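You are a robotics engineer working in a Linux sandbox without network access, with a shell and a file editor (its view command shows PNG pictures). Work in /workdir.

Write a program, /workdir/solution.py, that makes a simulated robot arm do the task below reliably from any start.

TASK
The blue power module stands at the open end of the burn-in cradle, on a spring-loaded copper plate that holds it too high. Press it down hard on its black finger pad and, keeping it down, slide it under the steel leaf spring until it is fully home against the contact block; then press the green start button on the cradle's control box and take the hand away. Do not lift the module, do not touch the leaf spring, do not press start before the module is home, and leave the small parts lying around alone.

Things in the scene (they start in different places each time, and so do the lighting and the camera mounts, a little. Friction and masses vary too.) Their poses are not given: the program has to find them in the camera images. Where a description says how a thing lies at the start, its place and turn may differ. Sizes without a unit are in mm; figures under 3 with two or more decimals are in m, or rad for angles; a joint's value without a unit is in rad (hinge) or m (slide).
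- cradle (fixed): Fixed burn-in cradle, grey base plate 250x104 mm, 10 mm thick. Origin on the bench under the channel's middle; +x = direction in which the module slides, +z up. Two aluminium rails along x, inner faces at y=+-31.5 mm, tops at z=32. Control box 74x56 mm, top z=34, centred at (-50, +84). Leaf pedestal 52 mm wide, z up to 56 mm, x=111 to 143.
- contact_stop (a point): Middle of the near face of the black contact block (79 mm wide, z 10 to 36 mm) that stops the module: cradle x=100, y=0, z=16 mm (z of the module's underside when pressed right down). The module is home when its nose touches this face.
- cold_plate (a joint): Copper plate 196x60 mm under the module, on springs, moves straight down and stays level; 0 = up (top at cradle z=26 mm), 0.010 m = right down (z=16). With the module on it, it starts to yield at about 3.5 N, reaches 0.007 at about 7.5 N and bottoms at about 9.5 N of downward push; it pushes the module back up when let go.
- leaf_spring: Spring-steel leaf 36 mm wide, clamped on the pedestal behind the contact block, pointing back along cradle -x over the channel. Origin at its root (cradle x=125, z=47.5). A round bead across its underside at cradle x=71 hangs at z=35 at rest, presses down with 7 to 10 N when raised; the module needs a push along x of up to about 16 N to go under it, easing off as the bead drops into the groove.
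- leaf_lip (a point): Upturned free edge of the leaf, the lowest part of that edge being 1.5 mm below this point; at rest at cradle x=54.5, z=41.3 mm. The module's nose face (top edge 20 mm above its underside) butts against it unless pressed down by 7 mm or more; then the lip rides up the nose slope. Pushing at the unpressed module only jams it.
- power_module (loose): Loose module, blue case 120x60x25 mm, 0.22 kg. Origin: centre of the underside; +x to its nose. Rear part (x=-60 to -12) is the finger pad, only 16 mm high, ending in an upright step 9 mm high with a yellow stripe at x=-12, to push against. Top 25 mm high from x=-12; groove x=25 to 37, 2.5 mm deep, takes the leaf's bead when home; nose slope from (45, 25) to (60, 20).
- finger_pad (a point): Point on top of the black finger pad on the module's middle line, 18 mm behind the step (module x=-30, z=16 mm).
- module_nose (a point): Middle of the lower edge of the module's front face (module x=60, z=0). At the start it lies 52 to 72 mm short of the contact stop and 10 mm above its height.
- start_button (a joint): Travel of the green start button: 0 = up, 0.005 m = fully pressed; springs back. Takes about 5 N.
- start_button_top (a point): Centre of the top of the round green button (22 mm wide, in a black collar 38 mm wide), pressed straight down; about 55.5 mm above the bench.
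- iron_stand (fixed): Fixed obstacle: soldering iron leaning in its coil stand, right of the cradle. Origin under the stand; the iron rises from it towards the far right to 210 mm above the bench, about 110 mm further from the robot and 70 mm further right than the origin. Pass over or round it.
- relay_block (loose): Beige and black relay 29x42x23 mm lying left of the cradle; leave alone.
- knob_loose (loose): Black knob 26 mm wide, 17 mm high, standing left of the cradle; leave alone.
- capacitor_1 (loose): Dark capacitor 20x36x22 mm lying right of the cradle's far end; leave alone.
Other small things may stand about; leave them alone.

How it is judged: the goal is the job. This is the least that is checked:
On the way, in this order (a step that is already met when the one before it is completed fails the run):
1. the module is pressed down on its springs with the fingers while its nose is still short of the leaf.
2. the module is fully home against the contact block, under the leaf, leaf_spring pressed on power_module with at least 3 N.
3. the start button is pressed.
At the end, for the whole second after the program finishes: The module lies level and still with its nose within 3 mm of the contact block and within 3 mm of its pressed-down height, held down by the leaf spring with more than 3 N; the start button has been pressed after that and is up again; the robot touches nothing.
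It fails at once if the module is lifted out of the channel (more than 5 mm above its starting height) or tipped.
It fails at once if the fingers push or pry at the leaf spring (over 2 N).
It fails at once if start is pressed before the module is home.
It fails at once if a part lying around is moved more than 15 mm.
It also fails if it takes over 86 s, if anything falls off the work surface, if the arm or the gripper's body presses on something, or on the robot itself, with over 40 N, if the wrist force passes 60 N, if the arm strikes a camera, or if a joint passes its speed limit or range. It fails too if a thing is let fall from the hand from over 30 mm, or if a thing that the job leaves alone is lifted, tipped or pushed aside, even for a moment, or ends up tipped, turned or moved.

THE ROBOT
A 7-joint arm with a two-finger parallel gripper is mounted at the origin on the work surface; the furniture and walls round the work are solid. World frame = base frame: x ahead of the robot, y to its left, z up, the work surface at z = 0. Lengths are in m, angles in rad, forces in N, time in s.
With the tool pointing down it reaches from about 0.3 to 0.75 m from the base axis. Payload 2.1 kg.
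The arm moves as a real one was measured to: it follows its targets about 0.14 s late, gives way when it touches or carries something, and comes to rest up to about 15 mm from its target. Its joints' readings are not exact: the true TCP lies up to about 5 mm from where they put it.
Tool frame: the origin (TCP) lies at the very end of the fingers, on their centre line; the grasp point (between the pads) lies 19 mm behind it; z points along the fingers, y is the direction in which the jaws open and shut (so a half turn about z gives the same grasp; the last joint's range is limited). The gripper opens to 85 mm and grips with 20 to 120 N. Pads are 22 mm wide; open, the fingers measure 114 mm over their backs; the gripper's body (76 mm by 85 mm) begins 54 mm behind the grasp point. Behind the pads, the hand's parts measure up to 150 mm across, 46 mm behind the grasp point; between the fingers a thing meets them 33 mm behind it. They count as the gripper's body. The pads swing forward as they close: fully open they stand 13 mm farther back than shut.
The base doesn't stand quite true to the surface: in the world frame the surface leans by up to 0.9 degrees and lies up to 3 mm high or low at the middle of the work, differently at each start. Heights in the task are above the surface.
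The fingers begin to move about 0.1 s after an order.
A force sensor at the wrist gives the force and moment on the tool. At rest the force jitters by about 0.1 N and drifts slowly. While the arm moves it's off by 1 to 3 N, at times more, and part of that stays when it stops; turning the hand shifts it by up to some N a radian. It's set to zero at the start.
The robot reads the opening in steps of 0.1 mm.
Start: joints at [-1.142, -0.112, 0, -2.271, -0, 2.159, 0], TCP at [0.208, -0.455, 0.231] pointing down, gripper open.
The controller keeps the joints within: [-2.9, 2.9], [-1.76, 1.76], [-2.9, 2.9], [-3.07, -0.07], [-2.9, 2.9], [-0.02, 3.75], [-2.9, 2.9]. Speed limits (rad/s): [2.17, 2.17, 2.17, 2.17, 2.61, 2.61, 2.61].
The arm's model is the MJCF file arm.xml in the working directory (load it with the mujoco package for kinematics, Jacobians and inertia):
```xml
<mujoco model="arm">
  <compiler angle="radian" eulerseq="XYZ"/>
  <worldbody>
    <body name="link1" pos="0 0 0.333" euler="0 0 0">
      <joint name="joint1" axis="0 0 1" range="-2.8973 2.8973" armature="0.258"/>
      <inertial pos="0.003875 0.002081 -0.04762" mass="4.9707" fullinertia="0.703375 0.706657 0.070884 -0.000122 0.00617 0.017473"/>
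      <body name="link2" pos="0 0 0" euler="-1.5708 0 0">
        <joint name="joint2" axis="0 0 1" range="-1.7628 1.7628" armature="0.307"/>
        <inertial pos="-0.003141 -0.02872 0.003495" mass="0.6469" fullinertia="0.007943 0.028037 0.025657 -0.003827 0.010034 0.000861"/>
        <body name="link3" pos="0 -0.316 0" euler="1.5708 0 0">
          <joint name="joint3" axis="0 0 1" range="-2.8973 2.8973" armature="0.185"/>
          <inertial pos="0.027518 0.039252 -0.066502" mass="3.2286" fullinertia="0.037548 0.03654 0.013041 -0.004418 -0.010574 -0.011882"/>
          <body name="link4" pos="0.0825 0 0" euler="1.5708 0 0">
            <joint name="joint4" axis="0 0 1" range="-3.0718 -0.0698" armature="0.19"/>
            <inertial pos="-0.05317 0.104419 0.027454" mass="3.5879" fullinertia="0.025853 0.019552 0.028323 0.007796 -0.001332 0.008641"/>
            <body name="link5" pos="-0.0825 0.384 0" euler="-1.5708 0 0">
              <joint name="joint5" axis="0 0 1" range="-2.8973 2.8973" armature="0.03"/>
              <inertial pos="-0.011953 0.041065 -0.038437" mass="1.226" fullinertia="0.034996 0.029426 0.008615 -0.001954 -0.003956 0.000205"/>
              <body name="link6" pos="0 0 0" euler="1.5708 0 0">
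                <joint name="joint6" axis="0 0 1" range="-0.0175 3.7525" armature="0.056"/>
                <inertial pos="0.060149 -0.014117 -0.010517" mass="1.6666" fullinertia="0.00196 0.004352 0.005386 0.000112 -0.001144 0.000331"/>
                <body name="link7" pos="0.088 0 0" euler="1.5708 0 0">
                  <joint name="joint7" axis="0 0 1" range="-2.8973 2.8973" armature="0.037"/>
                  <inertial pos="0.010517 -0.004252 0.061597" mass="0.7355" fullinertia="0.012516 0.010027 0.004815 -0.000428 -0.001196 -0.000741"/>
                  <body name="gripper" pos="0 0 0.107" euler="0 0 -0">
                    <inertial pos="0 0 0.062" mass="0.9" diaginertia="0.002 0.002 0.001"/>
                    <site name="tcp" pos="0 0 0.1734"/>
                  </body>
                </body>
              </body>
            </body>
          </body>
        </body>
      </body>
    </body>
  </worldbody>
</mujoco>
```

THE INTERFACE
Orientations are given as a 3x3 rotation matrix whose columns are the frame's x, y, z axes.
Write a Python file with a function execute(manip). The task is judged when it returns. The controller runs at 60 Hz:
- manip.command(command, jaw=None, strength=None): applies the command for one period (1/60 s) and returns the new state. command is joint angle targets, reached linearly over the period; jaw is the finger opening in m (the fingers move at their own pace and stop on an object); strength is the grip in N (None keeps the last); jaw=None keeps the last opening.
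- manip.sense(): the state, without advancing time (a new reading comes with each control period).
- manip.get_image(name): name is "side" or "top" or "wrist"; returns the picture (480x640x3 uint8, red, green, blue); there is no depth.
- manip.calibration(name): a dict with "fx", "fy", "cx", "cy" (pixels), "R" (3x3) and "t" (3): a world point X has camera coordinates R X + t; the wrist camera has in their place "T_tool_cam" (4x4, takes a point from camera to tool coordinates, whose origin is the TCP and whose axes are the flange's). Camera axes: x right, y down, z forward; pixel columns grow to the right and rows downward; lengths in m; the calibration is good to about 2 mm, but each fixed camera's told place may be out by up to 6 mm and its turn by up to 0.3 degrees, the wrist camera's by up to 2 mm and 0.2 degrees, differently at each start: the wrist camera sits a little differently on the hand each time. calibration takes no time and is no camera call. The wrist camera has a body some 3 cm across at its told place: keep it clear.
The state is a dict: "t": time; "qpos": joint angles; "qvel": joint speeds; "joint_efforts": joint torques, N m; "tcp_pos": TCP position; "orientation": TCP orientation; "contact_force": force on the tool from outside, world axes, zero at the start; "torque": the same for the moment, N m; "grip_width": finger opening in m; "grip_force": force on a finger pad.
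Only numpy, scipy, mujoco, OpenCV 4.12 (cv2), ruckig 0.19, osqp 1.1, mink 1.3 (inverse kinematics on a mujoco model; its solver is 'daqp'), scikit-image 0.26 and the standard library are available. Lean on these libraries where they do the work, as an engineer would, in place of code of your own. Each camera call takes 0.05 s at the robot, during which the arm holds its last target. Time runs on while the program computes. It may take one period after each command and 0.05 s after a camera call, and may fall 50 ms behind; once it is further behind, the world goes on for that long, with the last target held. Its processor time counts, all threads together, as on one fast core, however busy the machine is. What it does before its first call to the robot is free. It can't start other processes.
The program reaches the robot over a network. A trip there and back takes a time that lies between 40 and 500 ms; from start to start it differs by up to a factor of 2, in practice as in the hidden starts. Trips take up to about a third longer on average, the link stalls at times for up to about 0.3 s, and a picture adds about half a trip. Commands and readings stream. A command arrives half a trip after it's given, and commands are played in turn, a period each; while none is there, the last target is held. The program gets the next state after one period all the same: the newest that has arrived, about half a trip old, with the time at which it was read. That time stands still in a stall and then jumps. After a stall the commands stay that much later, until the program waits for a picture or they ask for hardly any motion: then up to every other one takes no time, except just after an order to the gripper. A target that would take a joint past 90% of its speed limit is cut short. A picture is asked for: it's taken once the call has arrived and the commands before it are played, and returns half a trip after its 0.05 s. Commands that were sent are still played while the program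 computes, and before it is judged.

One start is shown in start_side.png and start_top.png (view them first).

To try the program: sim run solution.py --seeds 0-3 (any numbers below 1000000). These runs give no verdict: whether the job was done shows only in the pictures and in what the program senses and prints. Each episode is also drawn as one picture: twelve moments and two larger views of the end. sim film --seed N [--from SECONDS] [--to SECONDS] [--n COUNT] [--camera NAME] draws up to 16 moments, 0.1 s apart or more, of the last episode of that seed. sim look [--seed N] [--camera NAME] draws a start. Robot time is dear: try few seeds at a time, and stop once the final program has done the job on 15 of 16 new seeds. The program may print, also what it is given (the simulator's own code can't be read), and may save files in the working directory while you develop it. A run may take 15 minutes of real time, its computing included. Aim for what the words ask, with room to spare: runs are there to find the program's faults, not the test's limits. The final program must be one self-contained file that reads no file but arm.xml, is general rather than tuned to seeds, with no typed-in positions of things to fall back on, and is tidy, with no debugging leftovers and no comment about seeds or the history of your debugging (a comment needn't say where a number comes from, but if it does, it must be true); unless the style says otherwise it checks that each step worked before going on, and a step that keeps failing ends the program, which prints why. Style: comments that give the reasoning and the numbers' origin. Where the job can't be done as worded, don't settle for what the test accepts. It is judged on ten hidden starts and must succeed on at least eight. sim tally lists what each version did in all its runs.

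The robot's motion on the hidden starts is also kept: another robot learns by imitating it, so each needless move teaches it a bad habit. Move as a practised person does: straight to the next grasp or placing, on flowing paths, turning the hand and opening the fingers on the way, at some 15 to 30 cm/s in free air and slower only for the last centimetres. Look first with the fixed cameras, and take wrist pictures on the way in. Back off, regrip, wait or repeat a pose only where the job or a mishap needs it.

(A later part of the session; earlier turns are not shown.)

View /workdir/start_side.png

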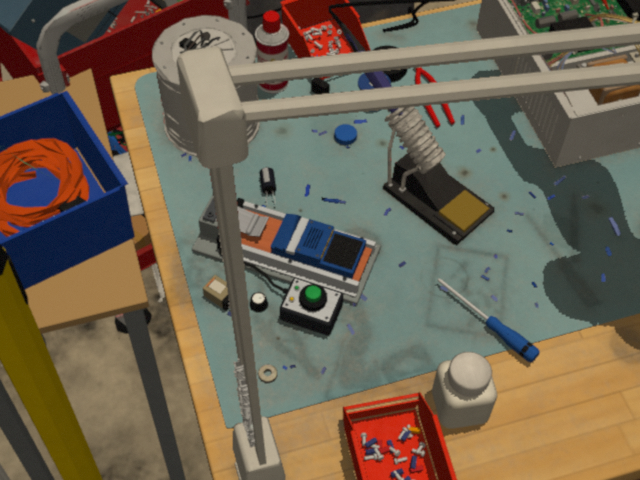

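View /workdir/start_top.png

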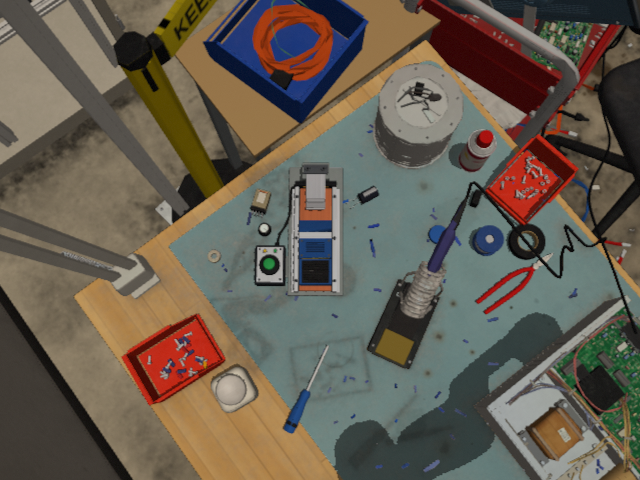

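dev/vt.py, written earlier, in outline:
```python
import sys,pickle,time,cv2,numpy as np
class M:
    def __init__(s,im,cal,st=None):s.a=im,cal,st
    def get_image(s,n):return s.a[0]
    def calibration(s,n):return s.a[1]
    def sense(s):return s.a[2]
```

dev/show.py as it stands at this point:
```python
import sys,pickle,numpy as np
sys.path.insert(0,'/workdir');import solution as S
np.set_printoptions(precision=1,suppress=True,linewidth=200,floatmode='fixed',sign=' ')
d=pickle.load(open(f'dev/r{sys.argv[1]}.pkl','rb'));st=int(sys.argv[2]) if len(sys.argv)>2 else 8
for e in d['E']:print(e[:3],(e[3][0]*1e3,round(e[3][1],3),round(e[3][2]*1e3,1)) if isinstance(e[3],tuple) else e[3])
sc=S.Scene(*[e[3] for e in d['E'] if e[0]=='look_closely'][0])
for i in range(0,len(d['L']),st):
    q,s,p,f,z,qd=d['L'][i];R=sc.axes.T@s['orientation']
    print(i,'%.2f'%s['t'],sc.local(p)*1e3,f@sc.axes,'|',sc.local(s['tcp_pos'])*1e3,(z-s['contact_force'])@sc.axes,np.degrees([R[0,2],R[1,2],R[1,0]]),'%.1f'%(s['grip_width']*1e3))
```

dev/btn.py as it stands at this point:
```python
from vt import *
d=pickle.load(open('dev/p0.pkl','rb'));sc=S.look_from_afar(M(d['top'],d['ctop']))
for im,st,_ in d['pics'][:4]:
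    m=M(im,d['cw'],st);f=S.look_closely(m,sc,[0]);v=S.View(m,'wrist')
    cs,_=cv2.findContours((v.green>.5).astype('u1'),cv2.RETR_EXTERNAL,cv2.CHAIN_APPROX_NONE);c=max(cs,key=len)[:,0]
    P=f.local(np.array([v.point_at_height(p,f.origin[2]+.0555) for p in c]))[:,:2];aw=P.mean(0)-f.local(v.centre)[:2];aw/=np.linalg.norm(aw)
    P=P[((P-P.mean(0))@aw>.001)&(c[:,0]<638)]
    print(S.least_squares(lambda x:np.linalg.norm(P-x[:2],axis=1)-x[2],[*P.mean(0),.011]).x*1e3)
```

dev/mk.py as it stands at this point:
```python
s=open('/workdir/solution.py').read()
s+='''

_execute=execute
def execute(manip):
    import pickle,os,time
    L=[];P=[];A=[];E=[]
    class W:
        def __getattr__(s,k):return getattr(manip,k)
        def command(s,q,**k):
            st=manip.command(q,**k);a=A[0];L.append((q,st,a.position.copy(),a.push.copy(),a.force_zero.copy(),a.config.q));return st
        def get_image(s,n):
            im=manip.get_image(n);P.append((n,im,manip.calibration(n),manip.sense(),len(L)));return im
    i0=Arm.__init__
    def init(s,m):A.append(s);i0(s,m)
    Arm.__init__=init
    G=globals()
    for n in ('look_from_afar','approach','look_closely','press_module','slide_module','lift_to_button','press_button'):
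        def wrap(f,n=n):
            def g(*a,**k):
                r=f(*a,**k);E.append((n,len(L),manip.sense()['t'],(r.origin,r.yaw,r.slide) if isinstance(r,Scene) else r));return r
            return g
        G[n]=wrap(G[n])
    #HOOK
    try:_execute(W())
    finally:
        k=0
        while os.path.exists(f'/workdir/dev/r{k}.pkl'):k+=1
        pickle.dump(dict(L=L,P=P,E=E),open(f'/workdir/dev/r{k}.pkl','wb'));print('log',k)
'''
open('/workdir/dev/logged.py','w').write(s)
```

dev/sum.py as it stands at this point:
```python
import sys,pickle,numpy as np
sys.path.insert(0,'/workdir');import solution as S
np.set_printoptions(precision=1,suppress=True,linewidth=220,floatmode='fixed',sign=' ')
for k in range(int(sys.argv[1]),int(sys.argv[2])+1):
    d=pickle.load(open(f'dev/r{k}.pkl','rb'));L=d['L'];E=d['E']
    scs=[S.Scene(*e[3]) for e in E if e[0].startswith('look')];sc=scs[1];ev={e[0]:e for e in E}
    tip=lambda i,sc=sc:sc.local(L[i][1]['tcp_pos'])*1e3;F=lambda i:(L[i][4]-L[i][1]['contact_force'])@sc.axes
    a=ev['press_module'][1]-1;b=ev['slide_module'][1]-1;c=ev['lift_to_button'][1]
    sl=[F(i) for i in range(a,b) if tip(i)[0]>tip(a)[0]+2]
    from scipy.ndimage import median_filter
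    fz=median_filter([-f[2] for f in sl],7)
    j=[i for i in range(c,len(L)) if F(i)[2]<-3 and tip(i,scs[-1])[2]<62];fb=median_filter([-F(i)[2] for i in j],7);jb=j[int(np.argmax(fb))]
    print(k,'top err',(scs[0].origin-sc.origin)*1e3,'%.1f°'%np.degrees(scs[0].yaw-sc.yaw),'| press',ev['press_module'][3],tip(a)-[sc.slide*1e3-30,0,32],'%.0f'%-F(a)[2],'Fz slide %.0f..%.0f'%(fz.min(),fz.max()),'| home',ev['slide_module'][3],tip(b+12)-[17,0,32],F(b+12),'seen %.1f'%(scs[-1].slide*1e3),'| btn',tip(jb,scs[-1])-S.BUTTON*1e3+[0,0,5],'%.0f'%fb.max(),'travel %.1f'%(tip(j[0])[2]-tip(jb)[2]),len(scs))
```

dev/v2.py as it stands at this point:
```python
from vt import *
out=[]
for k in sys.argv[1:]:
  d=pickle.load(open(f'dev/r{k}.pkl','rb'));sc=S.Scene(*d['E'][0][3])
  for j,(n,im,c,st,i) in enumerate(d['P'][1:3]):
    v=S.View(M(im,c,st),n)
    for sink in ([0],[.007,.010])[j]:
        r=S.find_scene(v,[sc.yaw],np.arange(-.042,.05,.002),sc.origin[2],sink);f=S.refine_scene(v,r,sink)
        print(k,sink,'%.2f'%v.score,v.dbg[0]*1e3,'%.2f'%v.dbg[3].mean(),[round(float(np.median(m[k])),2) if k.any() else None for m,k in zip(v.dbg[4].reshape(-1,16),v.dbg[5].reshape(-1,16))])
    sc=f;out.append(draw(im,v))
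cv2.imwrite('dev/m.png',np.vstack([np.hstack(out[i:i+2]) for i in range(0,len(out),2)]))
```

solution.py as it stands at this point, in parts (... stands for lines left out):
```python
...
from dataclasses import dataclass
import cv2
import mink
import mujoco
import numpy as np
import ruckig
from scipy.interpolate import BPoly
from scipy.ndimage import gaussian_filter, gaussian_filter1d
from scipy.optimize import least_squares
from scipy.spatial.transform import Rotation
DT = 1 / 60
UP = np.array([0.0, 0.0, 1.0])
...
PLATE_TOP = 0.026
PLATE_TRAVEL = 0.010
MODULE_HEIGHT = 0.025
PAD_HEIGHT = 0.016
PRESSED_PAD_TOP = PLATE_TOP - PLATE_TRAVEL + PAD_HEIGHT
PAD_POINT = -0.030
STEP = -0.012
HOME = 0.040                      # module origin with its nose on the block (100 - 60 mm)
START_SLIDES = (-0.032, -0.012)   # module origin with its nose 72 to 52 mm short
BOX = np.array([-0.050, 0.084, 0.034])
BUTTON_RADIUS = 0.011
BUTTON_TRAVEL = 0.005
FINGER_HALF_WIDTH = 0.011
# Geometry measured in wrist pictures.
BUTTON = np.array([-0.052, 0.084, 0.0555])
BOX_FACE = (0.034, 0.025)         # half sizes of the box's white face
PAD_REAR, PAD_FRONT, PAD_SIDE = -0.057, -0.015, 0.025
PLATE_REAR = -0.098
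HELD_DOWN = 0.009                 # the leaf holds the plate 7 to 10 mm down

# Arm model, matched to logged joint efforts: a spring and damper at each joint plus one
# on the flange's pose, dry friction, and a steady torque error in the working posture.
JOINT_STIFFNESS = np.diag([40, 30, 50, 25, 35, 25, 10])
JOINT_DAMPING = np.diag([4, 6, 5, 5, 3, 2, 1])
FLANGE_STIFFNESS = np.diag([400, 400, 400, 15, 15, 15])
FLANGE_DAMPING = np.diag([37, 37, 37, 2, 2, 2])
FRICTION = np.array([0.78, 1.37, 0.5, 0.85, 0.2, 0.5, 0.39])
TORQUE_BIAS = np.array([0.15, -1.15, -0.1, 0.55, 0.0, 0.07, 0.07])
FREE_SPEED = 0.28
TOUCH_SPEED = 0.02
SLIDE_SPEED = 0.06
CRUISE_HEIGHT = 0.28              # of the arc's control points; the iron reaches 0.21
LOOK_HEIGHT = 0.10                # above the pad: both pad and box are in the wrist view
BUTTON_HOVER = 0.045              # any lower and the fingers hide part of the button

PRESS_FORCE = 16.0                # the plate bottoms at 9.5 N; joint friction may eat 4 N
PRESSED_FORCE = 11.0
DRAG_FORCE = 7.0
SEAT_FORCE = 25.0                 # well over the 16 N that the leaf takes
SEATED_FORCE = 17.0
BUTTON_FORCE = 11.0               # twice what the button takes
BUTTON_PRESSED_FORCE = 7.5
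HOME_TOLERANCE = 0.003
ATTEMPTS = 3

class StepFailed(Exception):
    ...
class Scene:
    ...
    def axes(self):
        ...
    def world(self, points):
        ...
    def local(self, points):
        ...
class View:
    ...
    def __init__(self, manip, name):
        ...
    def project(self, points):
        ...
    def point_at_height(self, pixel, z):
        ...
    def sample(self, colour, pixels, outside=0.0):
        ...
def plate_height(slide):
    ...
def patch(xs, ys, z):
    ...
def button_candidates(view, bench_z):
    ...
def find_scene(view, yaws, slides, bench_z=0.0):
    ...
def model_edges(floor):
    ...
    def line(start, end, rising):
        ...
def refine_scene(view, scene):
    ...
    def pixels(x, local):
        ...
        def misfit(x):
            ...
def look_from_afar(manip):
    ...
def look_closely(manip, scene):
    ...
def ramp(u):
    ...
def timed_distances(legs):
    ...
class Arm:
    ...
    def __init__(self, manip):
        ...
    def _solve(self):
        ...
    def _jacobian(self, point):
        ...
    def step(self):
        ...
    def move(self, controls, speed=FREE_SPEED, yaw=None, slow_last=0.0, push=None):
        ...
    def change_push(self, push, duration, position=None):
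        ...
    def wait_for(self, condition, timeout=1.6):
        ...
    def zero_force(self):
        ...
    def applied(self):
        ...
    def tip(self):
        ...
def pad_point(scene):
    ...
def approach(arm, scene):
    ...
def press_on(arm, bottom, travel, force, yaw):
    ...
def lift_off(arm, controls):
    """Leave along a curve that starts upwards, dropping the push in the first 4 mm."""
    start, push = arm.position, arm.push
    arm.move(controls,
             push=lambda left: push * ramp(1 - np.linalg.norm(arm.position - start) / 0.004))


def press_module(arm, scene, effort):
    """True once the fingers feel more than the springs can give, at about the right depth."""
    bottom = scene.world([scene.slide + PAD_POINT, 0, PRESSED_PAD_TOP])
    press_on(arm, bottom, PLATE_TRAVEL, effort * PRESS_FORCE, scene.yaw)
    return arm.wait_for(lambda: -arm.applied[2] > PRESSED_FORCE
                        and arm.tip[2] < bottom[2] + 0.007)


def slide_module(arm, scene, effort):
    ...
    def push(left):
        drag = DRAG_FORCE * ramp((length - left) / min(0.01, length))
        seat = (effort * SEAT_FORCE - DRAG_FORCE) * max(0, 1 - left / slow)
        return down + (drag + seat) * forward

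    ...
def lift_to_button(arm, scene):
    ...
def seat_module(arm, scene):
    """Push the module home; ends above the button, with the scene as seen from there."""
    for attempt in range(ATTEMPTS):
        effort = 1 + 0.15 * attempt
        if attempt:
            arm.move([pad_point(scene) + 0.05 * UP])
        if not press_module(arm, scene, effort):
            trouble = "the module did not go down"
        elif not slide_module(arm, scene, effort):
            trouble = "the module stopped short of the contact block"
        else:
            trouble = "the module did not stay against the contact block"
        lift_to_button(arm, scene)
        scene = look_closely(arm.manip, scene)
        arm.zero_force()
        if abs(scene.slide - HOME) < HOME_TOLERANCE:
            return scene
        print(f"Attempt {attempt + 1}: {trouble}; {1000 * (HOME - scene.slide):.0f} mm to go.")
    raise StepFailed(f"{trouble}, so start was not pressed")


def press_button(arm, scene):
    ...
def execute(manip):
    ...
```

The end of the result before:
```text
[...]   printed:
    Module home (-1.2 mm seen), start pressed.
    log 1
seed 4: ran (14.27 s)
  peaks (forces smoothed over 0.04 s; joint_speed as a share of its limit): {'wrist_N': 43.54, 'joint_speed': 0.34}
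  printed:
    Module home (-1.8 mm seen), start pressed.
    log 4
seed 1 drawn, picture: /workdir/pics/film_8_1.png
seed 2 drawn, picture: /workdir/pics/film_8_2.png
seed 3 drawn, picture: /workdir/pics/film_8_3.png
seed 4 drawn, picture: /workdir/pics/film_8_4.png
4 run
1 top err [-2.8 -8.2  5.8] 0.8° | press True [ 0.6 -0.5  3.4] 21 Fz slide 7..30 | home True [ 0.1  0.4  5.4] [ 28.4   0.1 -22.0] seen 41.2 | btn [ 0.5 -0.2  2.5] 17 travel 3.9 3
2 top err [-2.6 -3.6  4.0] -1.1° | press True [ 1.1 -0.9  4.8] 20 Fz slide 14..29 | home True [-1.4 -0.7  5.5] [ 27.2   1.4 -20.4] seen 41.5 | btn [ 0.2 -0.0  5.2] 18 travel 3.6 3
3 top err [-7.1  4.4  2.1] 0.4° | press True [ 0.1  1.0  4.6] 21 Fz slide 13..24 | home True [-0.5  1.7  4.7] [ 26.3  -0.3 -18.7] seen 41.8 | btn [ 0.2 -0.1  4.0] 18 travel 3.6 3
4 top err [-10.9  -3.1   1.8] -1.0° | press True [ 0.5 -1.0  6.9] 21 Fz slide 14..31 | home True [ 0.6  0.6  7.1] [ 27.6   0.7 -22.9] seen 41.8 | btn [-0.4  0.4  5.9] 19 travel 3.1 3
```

```bash
cd /workdir; cat > dev/ba.py <<'E'
from vt import *
np.set_printoptions(precision=2)
obs=[]
runs=range(int(sys.argv[1]),int(sys.argv[2])+1)
for k in runs:
  d=pickle.load(open(f'dev/r{k}.pkl','rb'));sc=S.Scene(*d['E'][0][3]);ev={e[0]:e for e in d['E']}
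  zc=d['L'][ev['press_module'][1]+10][1]['tcp_pos'][2]-.032
  for j,(n,im,c,st,i) in enumerate(d['P'][1:3]):
    v=S.View(M(im,c,st),n);r=S.find_scene(v,[sc.yaw],np.arange(-.042,.05,.002),sc.origin[2]);sc=S.refine_scene(v,r)
    x,p,seen,fits,mis,found=v.dbg;obs.append((v,j,x,seen,found&(abs(mis)<2.5),zc))
def res(z):
    g=z[:6];S.BOX_FACE=g[:2];S.PAD_SIDE,S.PAD_REAR,S.PLATE_REAR=g[2:5];out=[]
    for n,(v,j,x0,seen,ok,zc) in enumerate(obs):
        x=z[6+9*n:15+9*n];E=S.model_edges(.026-j*g[5]);P=np.vstack([e[2] for e in E]);N=np.vstack([e[3] for e in E]);om=np.repeat([e[1] for e in E],16)
        def px(P):
            P=P.copy();P[om]=S.Scene(np.array([x[4],x[5],0]),x[6],0).world(P[om]);P=S.Rotation.from_rotvec([x[7],x[8],0]).apply(P);return v.project(S.Scene(x[:3],x[3],0).world(P))
        a=px(P);nn=px(P+.001*N)-a;nn/=np.linalg.norm(nn,axis=1)[:,None]
        out+=[((a-seen)*nn).sum(1)[ok],[x[5]/.001,x[6]/.01,x[7]/.005,x[8]/.005,(x[2]-zc)/.001*W]]
    return np.concatenate(out)
for W in (0.01,2):
    z=np.r_[.034,.025,.025,-.057,-.098,.009,np.concatenate([np.r_[o[2],0,0] for o in obs])]
    r=S.least_squares(res,z,x_scale=.001,loss='soft_l1',max_nfev=25);print(r.x[:6]*1e3,r.cost);X=r.x[6:].reshape(-1,9)*1e3;X[:,2]-=[o[5]*1e3 for o in obs];print(X[:,2:])
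E
python dev/ba.py 0 4;  python dev/show.py 4 3 | awk '($1>=250&&$1<=520)'
```

```text
[ 33.41  24.28  24.66 -54.66 -98.48   8.88] 27.886534249611017
[[   0.02 -281.73  -17.88    0.1     1.05    1.77   -0.81]
 [   0.2  -282.83   37.7     0.37   -2.03    0.55    0.09]
 [   0.71   -1.85  -32.47   -0.24   -2.06    0.35   -3.76]
 [   1.14    2.79   37.08   -0.4   -15.98   -1.11   -5.46]
 [  -0.77 -247.37  -22.23   -0.27   -5.65    4.08   -1.  ]
 [  -1.09 -246.62   37.35   -0.09   -7.93    8.24   -0.79]
 [  -0.29  181.44  -27.97   -0.31    0.08   -3.97    3.64]
 [  -0.94  180.57   37.6    -0.02   -6.31   -0.17    1.14]
 [  -2.46 -249.8   -21.98   -0.49   -4.43   -4.85    1.42]
 [  -2.85 -249.42   37.64    0.47   -3.24   -2.11   -0.05]]
[ 33.34  24.24  24.61 -54.78 -98.37   9.03] 38.073938758095366
[[   0.22 -282.01  -17.7     0.25    1.33    3.15   -0.45]
 [   0.43 -282.82   37.87    0.36   -3.02    0.75    0.34]
 [   0.58   -2.22  -32.28   -0.13   -1.51    3.04   -2.66]
 [   1.22    2.89   37.3    -0.48  -17.51   -0.62   -4.25]
 [  -0.1  -247.42  -22.07   -0.1    -5.81    3.04   -1.29]
 [  -0.38 -246.41   37.33    0.11   -8.33    6.14   -1.2 ]
 [   0.08  181.31  -27.79   -0.16    0.12   -3.41    3.77]
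 [  -0.29  180.85   37.61    0.15   -6.73   -1.17    0.65]
 [  -0.99 -249.93  -21.87   -0.32   -5.12  -11.62    0.46]
 [  -1.99 -249.06   37.57    0.73   -3.25   -4.19   -0.81]]
252 5.19 [-48.9  -0.0  36.3] [ 0.0  0.0 -9.0] | [-48.0  -1.0  47.2] [ 1.8  0.9 -5.1] [-0.1 -0.1 -0.2] 0.0
255 5.24 [-48.9  -0.0  35.3] [  0.0   0.0 -10.6] | [-48.0  -0.9  47.2] [ 2.1  1.0 -4.6] [-0.1 -0.1 -0.2] 0.0
258 5.36 [-48.9  -0.0  34.3] [  0.0   0.0 -12.2] | [-48.0  -0.9  47.2] [ 2.2  0.8 -4.7] [-0.1 -0.1 -0.2] 0.0
261 5.41 [-48.9  -0.0  33.3] [  0.0   0.0 -13.8] | [-48.0  -0.9  47.1] [ 2.1  1.1 -4.7] [-0.1 -0.1 -0.2] 0.0
264 5.43 [-48.9  -0.0  32.4] [  0.0   0.0 -15.3] | [-48.0  -1.0  46.9] [ 2.5  0.8 -4.8] [-0.1 -0.1 -0.2] 0.0
267 5.46 [-48.9  -0.0  32.0] [  0.0   0.0 -16.0] | [-48.0  -1.0  46.7] [ 1.9  1.1 -5.1] [-0.1 -0.1 -0.2] 0.0
270 5.51 [-48.9   0.0  32.0] [  0.0   0.0 -16.0] | [-48.1  -1.0  46.0] [ 1.6  0.6 -5.9] [-0.1 -0.1 -0.2] 0.0
273 5.56 [-48.9   0.0  32.0] [  0.0   0.0 -16.0] | [-48.1  -1.0  44.8] [ 1.2  0.4 -6.5] [-0.1 -0.1 -0.2] 0.0
276 5.58 [-48.9   0.0  32.0] [  0.0   0.0 -16.0] | [-48.2  -1.0  44.0] [ 1.0 -0.1 -7.6] [-0.1 -0.1 -0.2] 0.0
279 5.60 [-48.9   0.0  32.0] [  0.0   0.0 -16.0] | [-48.2  -1.0  43.4] [ 0.9 -0.1 -7.5] [-0.1 -0.1 -0.2] 0.0
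282 5.65 [-48.9   0.0  32.0] [  0.0   0.0 -16.0] | [-48.2  -1.1  41.6] [ 0.7 -0.2 -8.4] [-0.1 -0.1 -0.2] 0.0
285 5.70 [-48.9   0.0  32.0] [  0.0   0.0 -16.0] | [-48.3  -1.1  39.5] [  0.2   0.2 -10.2] [-0.1 -0.1 -0.2] 0.0
288 5.84 [-48.8   0.0  32.0] [  0.0   0.0 -16.0] | [-48.4  -1.0  38.9] [  3.3   2.3 -20.3] [-0.1 -0.1 -0.2] 0.0
291 5.88 [-48.6   0.0  32.0] [  0.0   0.0 -16.0] | [-48.4  -1.1  38.9] [  3.7   2.4 -22.1] [-0.1 -0.1 -0.2] 0.0
294 5.93 [-47.5  -0.0  32.0] [  0.3   0.0 -16.0] | [-48.4  -1.1  38.9] [  3.6   2.4 -22.1] [-0.1 -0.1 -0.2] 0.0
297 5.98 [-45.3  -0.0  32.0] [  2.0  -0.0 -16.0] | [-48.4  -1.1  38.9] [  3.2   2.3 -22.5] [-0.1 -0.1 -0.2] 0.0
300 6.04 [-42.4   0.0  32.0] [  5.0   0.0 -16.0] | [-48.4  -1.1  38.8] [  3.0   2.2 -22.5] [-0.1 -0.1 -0.2] 0.0
303 6.09 [-39.4   0.0  32.0] [  6.9   0.0 -16.0] | [-48.4  -1.1  38.8] [  3.0   2.2 -22.4] [-0.1 -0.1 -0.2] 0.0
306 6.14 [-36.4   0.0  32.0] [  7.0   0.0 -16.0] | [-48.4  -1.1  38.8] [  3.1   2.3 -22.3] [-0.1 -0.1 -0.2] 0.0
309 6.21 [-33.4   0.0  32.0] [  7.0   0.0 -16.0] | [-48.4  -1.1  38.8] [  3.1   2.1 -22.4] [-0.1 -0.1 -0.2] 0.0
312 6.26 [-30.4   0.0  32.0] [  7.0   0.0 -16.0] | [-48.4  -1.1  38.8] [  3.1   2.2 -22.4] [-0.1 -0.1 -0.2] 0.0
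315 6.29 [-27.4  -0.0  32.0] [  7.0   0.0 -16.0] | [-48.4  -1.1  38.8] [  3.4   2.3 -22.5] [-0.1 -0.1 -0.2] 0.0
318 6.31 [-24.4   0.0  32.0] [  7.0   0.0 -16.0] | [-48.4  -1.1  38.8] [  4.0   2.2 -22.8] [-0.2 -0.1 -0.2] 0.0
321 6.36 [-21.4  -0.0  32.0] [  7.0   0.0 -16.0] | [-48.2  -1.1  38.9] [  8.0   0.9 -24.3] [-0.2 -0.1 -0.1] 0.0
324 6.41 [-18.4   0.0  32.0] [  7.0   0.0 -16.0] | [-48.0  -1.1  39.0] [ 10.4   1.4 -24.6] [-0.5 -0.2 -0.0] 0.0
327 6.51 [-15.4  -0.0  32.0] [  7.0   0.0 -16.0] | [-44.4  -0.4  39.0] [  9.5   0.7 -19.6] [-0.5 -0.3  0.0] 0.0
330 6.56 [-12.4   0.0  32.0] [  7.0   0.0 -16.0] | [-40.7  -0.0  39.0] [  9.6   0.4 -21.3] [-0.4 -0.2  0.0] 0.0
333 6.58 [-9.4  0.0 32.0] [  7.0   0.0 -16.0] | [-38.7   0.2  39.0] [  9.6   1.1 -20.1] [-0.3 -0.1  0.0] 0.0
336 6.59 [-6.6 -0.0 32.0] [  7.0   0.0 -16.0] | [-38.1   0.2  39.0] [ 10.0   1.6 -20.6] [-0.3 -0.1  0.0] 0.0
339 6.64 [-4.6 -0.0 32.0] [  7.0   0.0 -16.0] | [-34.2   0.3  39.0] [  8.8   0.8 -19.7] [-0.2 -0.1  0.0] -0.0
342 6.69 [-3.3 -0.0 32.0] [  7.0   0.0 -16.0] | [-30.4   0.3  39.0] [  9.5   1.0 -21.6] [-0.1 -0.1  0.0] -0.0
345 6.80 [-2.3 -0.0 32.0] [  7.6   0.0 -16.0] | [-23.8   0.3  38.9] [ 10.4   0.3 -21.2] [-0.1 -0.0  0.0] -0.0
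348 6.85 [-1.3 -0.0 32.0] [  8.5   0.0 -16.0] | [-21.5   0.3  38.9] [ 17.8  -1.6 -31.2] [-0.2 -0.1  0.0] -0.0
351 6.88 [-0.3 -0.0 32.0] [  9.4   0.0 -16.0] | [-21.4   0.3  39.0] [  8.5   0.2 -14.4] [-0.4 -0.2  0.1] -0.0
354 6.93 [  0.7   0.0  32.0] [ 10.3   0.0 -16.0] | [-20.1   0.5  38.9] [ 13.2  -0.1 -25.7] [-0.5 -0.3  0.1] -0.0
357 6.98 [  1.7   0.0  32.0] [ 11.2  -0.0 -16.0] | [-18.2   0.6  38.9] [ 17.9  -0.4 -33.7] [-0.6 -0.3  0.1] -0.0
360 7.05 [ 2.7 -0.0 32.0] [ 12.1   0.0 -16.0] | [-16.5   0.8  38.9] [ 23.3  -0.4 -39.8] [-0.8 -0.4  0.2] 0.0
363 7.10 [ 3.7 -0.0 32.0] [ 13.0   0.0 -16.0] | [-16.6   0.8  39.0] [ 13.8   0.3 -20.6] [-1.1 -0.5  0.2] 0.0
366 7.15 [ 4.7 -0.0 32.0] [ 13.9   0.0 -16.0] | [-16.6   0.8  39.0] [ 13.4  -0.0 -19.8] [-1.2 -0.6  0.2] 0.0
369 7.21 [ 5.7 -0.0 32.0] [ 14.8   0.0 -16.0] | [-16.6   0.8  39.0] [ 15.5   0.4 -23.0] [-1.2 -0.6  0.2] 0.0
372 7.26 [ 6.7 -0.0 32.0] [ 15.7   0.0 -16.0] | [-16.5   0.8  39.1] [ 17.2   0.4 -24.3] [-1.2 -0.6  0.2] 0.0
375 7.30 [ 7.7 -0.0 32.0] [ 16.6   0.0 -16.0] | [-16.4   0.8  39.1] [ 17.9   0.3 -24.2] [-1.3 -0.6  0.2] 0.0
378 7.35 [ 8.7 -0.0 32.0] [ 17.5   0.0 -16.0] | [-16.3   0.8  39.1] [ 19.4   0.5 -24.2] [-1.4 -0.6  0.2] 0.0
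381 7.40 [ 9.7 -0.0 32.0] [ 18.4  -0.0 -16.0] | [-16.0   0.9  39.1] [ 18.9   1.1 -22.4] [-1.4 -0.7  0.2] 0.0
384 7.45 [10.7 -0.0 32.0] [ 19.3   0.0 -16.0] | [-15.1   0.9  39.2] [ 19.7   0.7 -22.1] [-1.4 -0.6  0.2] 0.0
387 7.50 [11.7 -0.0 32.0] [ 20.2   0.0 -16.0] | [-13.4   0.8  39.2] [ 24.3  -0.2 -23.7] [-1.3 -0.6  0.1] 0.0
390 7.55 [12.7 -0.0 32.0] [ 21.1  -0.0 -16.0] | [-12.7   0.9  39.2] [ 21.8   1.1 -22.5] [-1.4 -0.7  0.1] 0.0
393 7.62 [13.7 -0.0 32.0] [ 22.0   0.0 -16.0] | [-11.4   0.9  39.2] [ 23.3   0.7 -23.1] [-1.4 -0.7  0.1] 0.0
396 7.67 [14.7 -0.0 32.0] [ 22.9   0.0 -16.0] | [-10.2   0.9  39.2] [ 23.5   0.3 -22.5] [-1.4 -0.6  0.1] 0.0
399 7.72 [ 15.7   0.0  32.0] [ 23.8   0.0 -16.0] | [-8.8  0.9 39.2] [ 24.0   0.7 -22.8] [-1.3 -0.6  0.1] 0.0
402 7.76 [16.6 -0.0 32.0] [ 24.6   0.0 -16.0] | [-7.4  0.9 39.2] [ 23.9   0.8 -23.2] [-1.3 -0.6  0.1] 0.0
405 7.81 [17.0 -0.0 32.0] [ 25.0   0.0 -16.0] | [-5.8  0.9 39.2] [ 23.9   0.7 -22.0] [-1.2 -0.6  0.1] 0.0
408 7.86 [17.0 -0.0 32.0] [ 25.0   0.0 -16.0] | [-4.0  0.9 39.2] [ 24.4   0.3 -22.3] [-1.2 -0.5  0.1] 0.0
411 7.88 [17.0 -0.0 32.0] [ 25.0   0.0 -16.0] | [-3.0  0.9 39.2] [ 23.4   0.3 -22.2] [-1.1 -0.5  0.0] 0.0
414 7.93 [17.0 -0.0 32.0] [ 25.0   0.0 -16.0] | [-1.0  0.9 39.2] [ 25.4  -0.0 -21.5] [-1.0 -0.5  0.0] 0.0
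417 7.98 [17.0 -0.0 32.0] [ 25.0   0.0 -16.0] | [  1.1   0.8  39.2] [ 23.1   0.3 -18.7] [-1.0 -0.4 -0.0] 0.0
420 8.07 [17.0 -0.0 32.0] [ 25.0   0.0 -16.0] | [  6.3   0.8  39.1] [ 20.2   1.3 -15.4] [-0.7 -0.3 -0.1] -0.0
423 8.12 [17.0 -0.0 32.0] [ 25.0   0.0 -16.0] | [ 11.6   0.8  39.1] [14.3  1.5 -9.4] [-0.3 -0.1 -0.2] -0.0
426 8.16 [17.0 -0.0 32.0] [ 25.0   0.0 -16.0] | [ 18.2   0.6  38.9] [ 53.6  -0.6 -65.9] [ 0.2  0.1 -0.2] 0.0
429 8.19 [17.0 -0.0 32.0] [ 25.0   0.0 -16.0] | [ 17.5   0.7  39.3] [19.9  2.4 -3.5] [-0.2 -0.0 -0.2] 0.0
432 8.24 [ 17.0   0.0  32.1] [ 24.8   0.0 -15.9] | [ 17.6   0.6  39.1] [ 27.3   1.0 -21.4] [-0.3 -0.1 -0.2] 0.0
435 8.29 [ 17.1   0.1  32.9] [ 21.8   0.0 -15.0] | [ 17.6   0.6  39.1] [ 27.8   0.9 -23.2] [-0.3 -0.1 -0.2] 0.0
438 8.35 [ 17.2   0.2  34.4] [ 16.6  -0.0 -13.3] | [ 17.6   0.6  39.1] [ 28.0   0.7 -23.0] [-0.3 -0.1 -0.2] 0.0
441 8.40 [ 17.4   0.3  36.2] [ 10.4   0.0 -11.3] | [ 17.6   0.6  39.1] [ 28.0   0.6 -22.8] [-0.3 -0.1 -0.2] 0.0
444 8.45 [ 17.5   0.5  37.8] [ 4.7 -0.0 -9.5] | [ 17.6   0.6  39.1] [ 27.9   0.6 -22.9] [-0.3 -0.1 -0.2] 0.0
447 8.50 [ 17.6   0.6  38.9] [ 0.9  0.0 -8.3] | [ 17.6   0.6  39.1] [ 27.9   0.7 -22.9] [-0.3 -0.1 -0.2] 0.0
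450 8.55 [ 17.7   0.6  39.1] [ 0.0  0.0 -8.0] | [ 17.6   0.6  39.1] [ 27.8   0.7 -22.9] [-0.3 -0.1 -0.2] 0.0
453 8.58 [ 17.6   0.6  39.4] [ 0.0  0.0 -7.9] | [ 17.6   0.6  39.1] [ 27.9   0.7 -23.0] [-0.3 -0.1 -0.2] 0.0
456 8.62 [ 17.5   0.6  40.4] [ 0.0  0.0 -6.0] | [ 17.6   0.6  39.1] [ 27.8   0.6 -22.9] [-0.3 -0.1 -0.2] 0.0
459 8.68 [ 17.2   0.6  42.9] [ 0.0  0.0 -0.0] | [ 17.6   0.6  39.3] [ 26.2   0.2 -15.6] [-0.3 -0.1 -0.2] 0.0
462 8.72 [ 16.7   0.7  47.4] [ 0.0  0.0  0.0] | [ 17.4   0.5  39.2] [ 22.5  -0.7 -14.3] [-0.3 -0.1 -0.2] 0.0
465 8.79 [ 16.0   1.1  53.8] [ 0.0  0.0  0.0] | [ 17.0   0.5  39.1] [ 14.5  -0.6 -11.3] [-0.4 -0.1 -0.2] 0.0
468 8.84 [ 14.6   2.3  62.1] [ 0.0  0.0  0.0] | [ 16.7   0.5  39.0] [ 8.6 -0.7 -9.5] [-0.5 -0.1 -0.2] -0.0
471 8.88 [ 12.0   5.3  71.7] [ 0.0  0.0  0.0] | [ 16.5   0.4  38.9] [ 5.3 -0.5 -9.0] [-0.5 -0.2 -0.2] -0.0
474 8.88 [  7.4  11.0  81.5] [ 0.0  0.0  0.0] | [ 16.5   0.4  38.9] [ 5.3 -0.5 -9.0] [-0.5 -0.2 -0.2] -0.0
477 8.90 [  0.9  19.1  89.9] [ 0.0  0.0  0.0] | [ 16.4   0.4  38.9] [ 3.5 -0.8 -9.2] [-0.5 -0.2 -0.2] -0.0
480 8.95 [-6.8 28.8 96.2] [ 0.0  0.0  0.0] | [ 16.3   0.4  38.8] [ 2.1 -0.9 -9.8] [-0.5 -0.2 -0.2] -0.0
483 9.00 [-15.1  39.0 100.6] [ 0.0  0.0  0.0] | [ 16.3   0.4  38.9] [ 1.5 -0.8 -7.2] [-0.5 -0.2 -0.2] -0.0
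486 9.13 [-23.4  49.2 103.4] [ 0.0  0.0  0.0] | [ 16.0   0.3  41.4] [-0.5  0.8  0.9] [-0.4 -0.1 -0.2] 0.0
489 9.20 [-31.1  58.7 104.8] [ 0.0  0.0  0.0] | [ 16.3   0.7  48.5] [ 0.4  0.3  0.9] [-0.3 -0.1 -0.1] 0.0
492 9.25 [-37.8  66.8 105.3] [ 0.0  0.0  0.0] | [ 16.0   1.7  56.9] [-1.9  1.8  2.1] [-0.2 -0.0 -0.1] 0.0
495 9.30 [-43.2  73.4 104.9] [ 0.0  0.0  0.0] | [ 14.5   4.2  67.2] [-2.3  1.4  0.8] [-0.1  0.0 -0.1] 0.0
498 9.31 [-47.3  78.4 104.1] [ 0.0  0.0  0.0] | [ 14.1   4.9  69.0] [-1.6  1.3  0.3] [-0.1  0.0 -0.1] 0.0
501 9.36 [-50.2  81.8 103.0] [ 0.0  0.0  0.0] | [ 10.3  10.4  80.1] [-2.6  2.2 -2.0] [-0.0  0.1 -0.1] 0.0
504 9.41 [-51.6  83.5 101.7] [ 0.0  0.0  0.0] | [  4.1  18.8  89.9] [-1.6  0.3 -1.6] [ 0.0  0.1 -0.1] 0.0
507 9.50 [-52.0  84.0 100.8] [ 0.0  0.0  0.0] | [-11.1  38.1 101.6] [-0.7  0.8 -1.2] [ 0.1  0.1 -0.1] 0.0
510 9.55 [-52.0  84.0 100.5] [ 0.0  0.0  0.0] | [-20.1  48.9 104.8] [-0.8 -0.7 -2.7] [ 0.1  0.1 -0.1] 0.0
513 9.61 [-52.0  84.0 100.5] [ 0.0  0.0  0.0] | [-29.9  60.3 106.2] [-0.4  0.1 -0.5] [ 0.0  0.1 -0.1] 0.0
516 10.30 [-52.0  84.0 100.4] [ 0.0  0.0  0.0] | [-51.6  83.6 100.2] [ 0.2  0.3  0.4] [-0.1  0.0 -0.1] 0.0
519 10.31 [-52.0  83.9  99.7] [ 0.0  0.0  0.0] | [-51.6  83.6 100.2] [-0.1  0.3  0.3] [-0.1  0.0 -0.1] 0.0
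```

```bash
cd /workdir; python - <<'E'
s=open('solution.py').read()
def rep(a,b):
    global s
    assert a in s,a
    s=s.replace(a,b)
rep("BOX_FACE = (0.034, 0.025)         #","BOX_FACE = (0.0334, 0.0243)       #")
rep("-0.057, -0.015, 0.025\n","-0.057, -0.015, 0.0246\n")
rep("PLATE_REAR = -0.098\n","PLATE_REAR = -0.0984\n")
rep("HELD_DOWN = 0.009                 # the leaf holds the plate 7 to 10 mm down","HELD_DOWN = 0.009                 # how far down the leaf alone holds the plate")
rep("PRESS_FORCE = 16.0 ","PRESS_FORCE = 15.0 ")
rep("PRESSED_FORCE = 11.0\n","PRESSED_FORCE = 10.5\nLEAF_RELIEF = 3.0                 # less pressing under the leaf, which presses too: less friction\n")
rep("SEAT_FORCE = 25.0 ","SEAT_FORCE = 26.0 ")
rep('''        seat = (effort * SEAT_FORCE - DRAG_FORCE) * max(0, 1 - left / slow)
        return down + (drag + seat) * forward
''','''        seating = (effort * SEAT_FORCE - DRAG_FORCE) * forward + LEAF_RELIEF * UP
        return down + drag * forward + seating * max(0, 1 - left / slow)
''')
open('solution.py','w').write(s)
E
cd dev; cd ..; python dev/btn.py; python dev/mk.py; sim run dev/logged.py --seeds 3-6; python dev/sum.py 5 8
```

```text
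seed 3: ran (15.21 s)
  peaks (forces smoothed over 0.04 s; joint_speed as a share of its limit): {'wrist_N': 37.24, 'joint_speed': 0.35}
  printed:
    Module home (-0.1 mm seen), start pressed.
    log 6
seed 4: ran (14.34 s)
  peaks (forces smoothed over 0.04 s; joint_speed as a share of its limit): {'wrist_N': 39.33, 'joint_speed': 0.34}
  printed:
    Module home (-0.3 mm seen), start pressed.
    log 5
seed 5: ran (14.72 s)
  peaks (forces smoothed over 0.04 s; joint_speed as a share of its limit): {'wrist_N': 30.01, 'joint_speed': 0.34}
  printed:
    Module home (-0.1 mm seen), start pressed.
    log 7
seed 6: ran (14.61 s)
  peaks (forces smoothed over 0.04 s; joint_speed as a share of its limit): {'wrist_N': 30.17, 'joint_speed': 0.36}
  printed:
    Module home (-0.4 mm seen), start pressed.
    log 8
seed 3 drawn, picture: /workdir/pics/film_12_3.png
seed 4 drawn, picture: /workdir/pics/film_12_4.png
seed 5 drawn, picture: /workdir/pics/film_12_5.png
seed 6 drawn, picture: /workdir/pics/film_12_6.png
4 run
5 top err [-10.4  -2.0  -2.3] -1.7° | press True [ 0.8  0.4  2.8] 19 Fz slide 3..30 | home True [ 1.0  0.6  3.2] [ 28.0   0.3 -16.4] seen 40.3 | btn [ 0.7 -0.4  2.7] 15 travel 2.7 3
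6 top err [-2.7 -7.0  1.6] 0.1° | press True [ 1.0 -0.5 -0.7] 14 Fz slide 4..21 | home True [ 0.8  0.4  1.5] [ 27.4  -0.4 -13.7] seen 40.1 | btn [ 1.7 -1.4 -0.7] 28 travel 4.0 3
7 top err [-4.4 -5.2  0.4] -1.1° | press True [ 1.5 -0.5  1.1] 18 Fz slide 8..19 | home True [ 2.0 -0.5  1.9] [ 25.5   0.7 -12.8] seen 40.1 | btn [ 1.0 -0.6  2.8] 15 travel 4.1 3
8 top err [-1.7 -5.1 -5.0] 0.0° | press True [ 1.1 -0.3 -0.1] 16 Fz slide 5..21 | home True [ 0.6 -0.3  0.2] [ 26.3   0.9 -12.7] seen 40.4 | btn [ 1.1 -0.8 -0.0] 11 travel 3.4 3
Traceback (most recent call last):
  File "/workdir/dev/btn.py", line 4, in <module>
    m=M(im,d['cw'],st);f=S.look_closely(m,sc,[0]);v=S.View(m,'wrist')
                         ~~~~~~~~~~~~~~^^^^^^^^^^
TypeError: look_closely() takes 2 positional arguments but 3 were given
```

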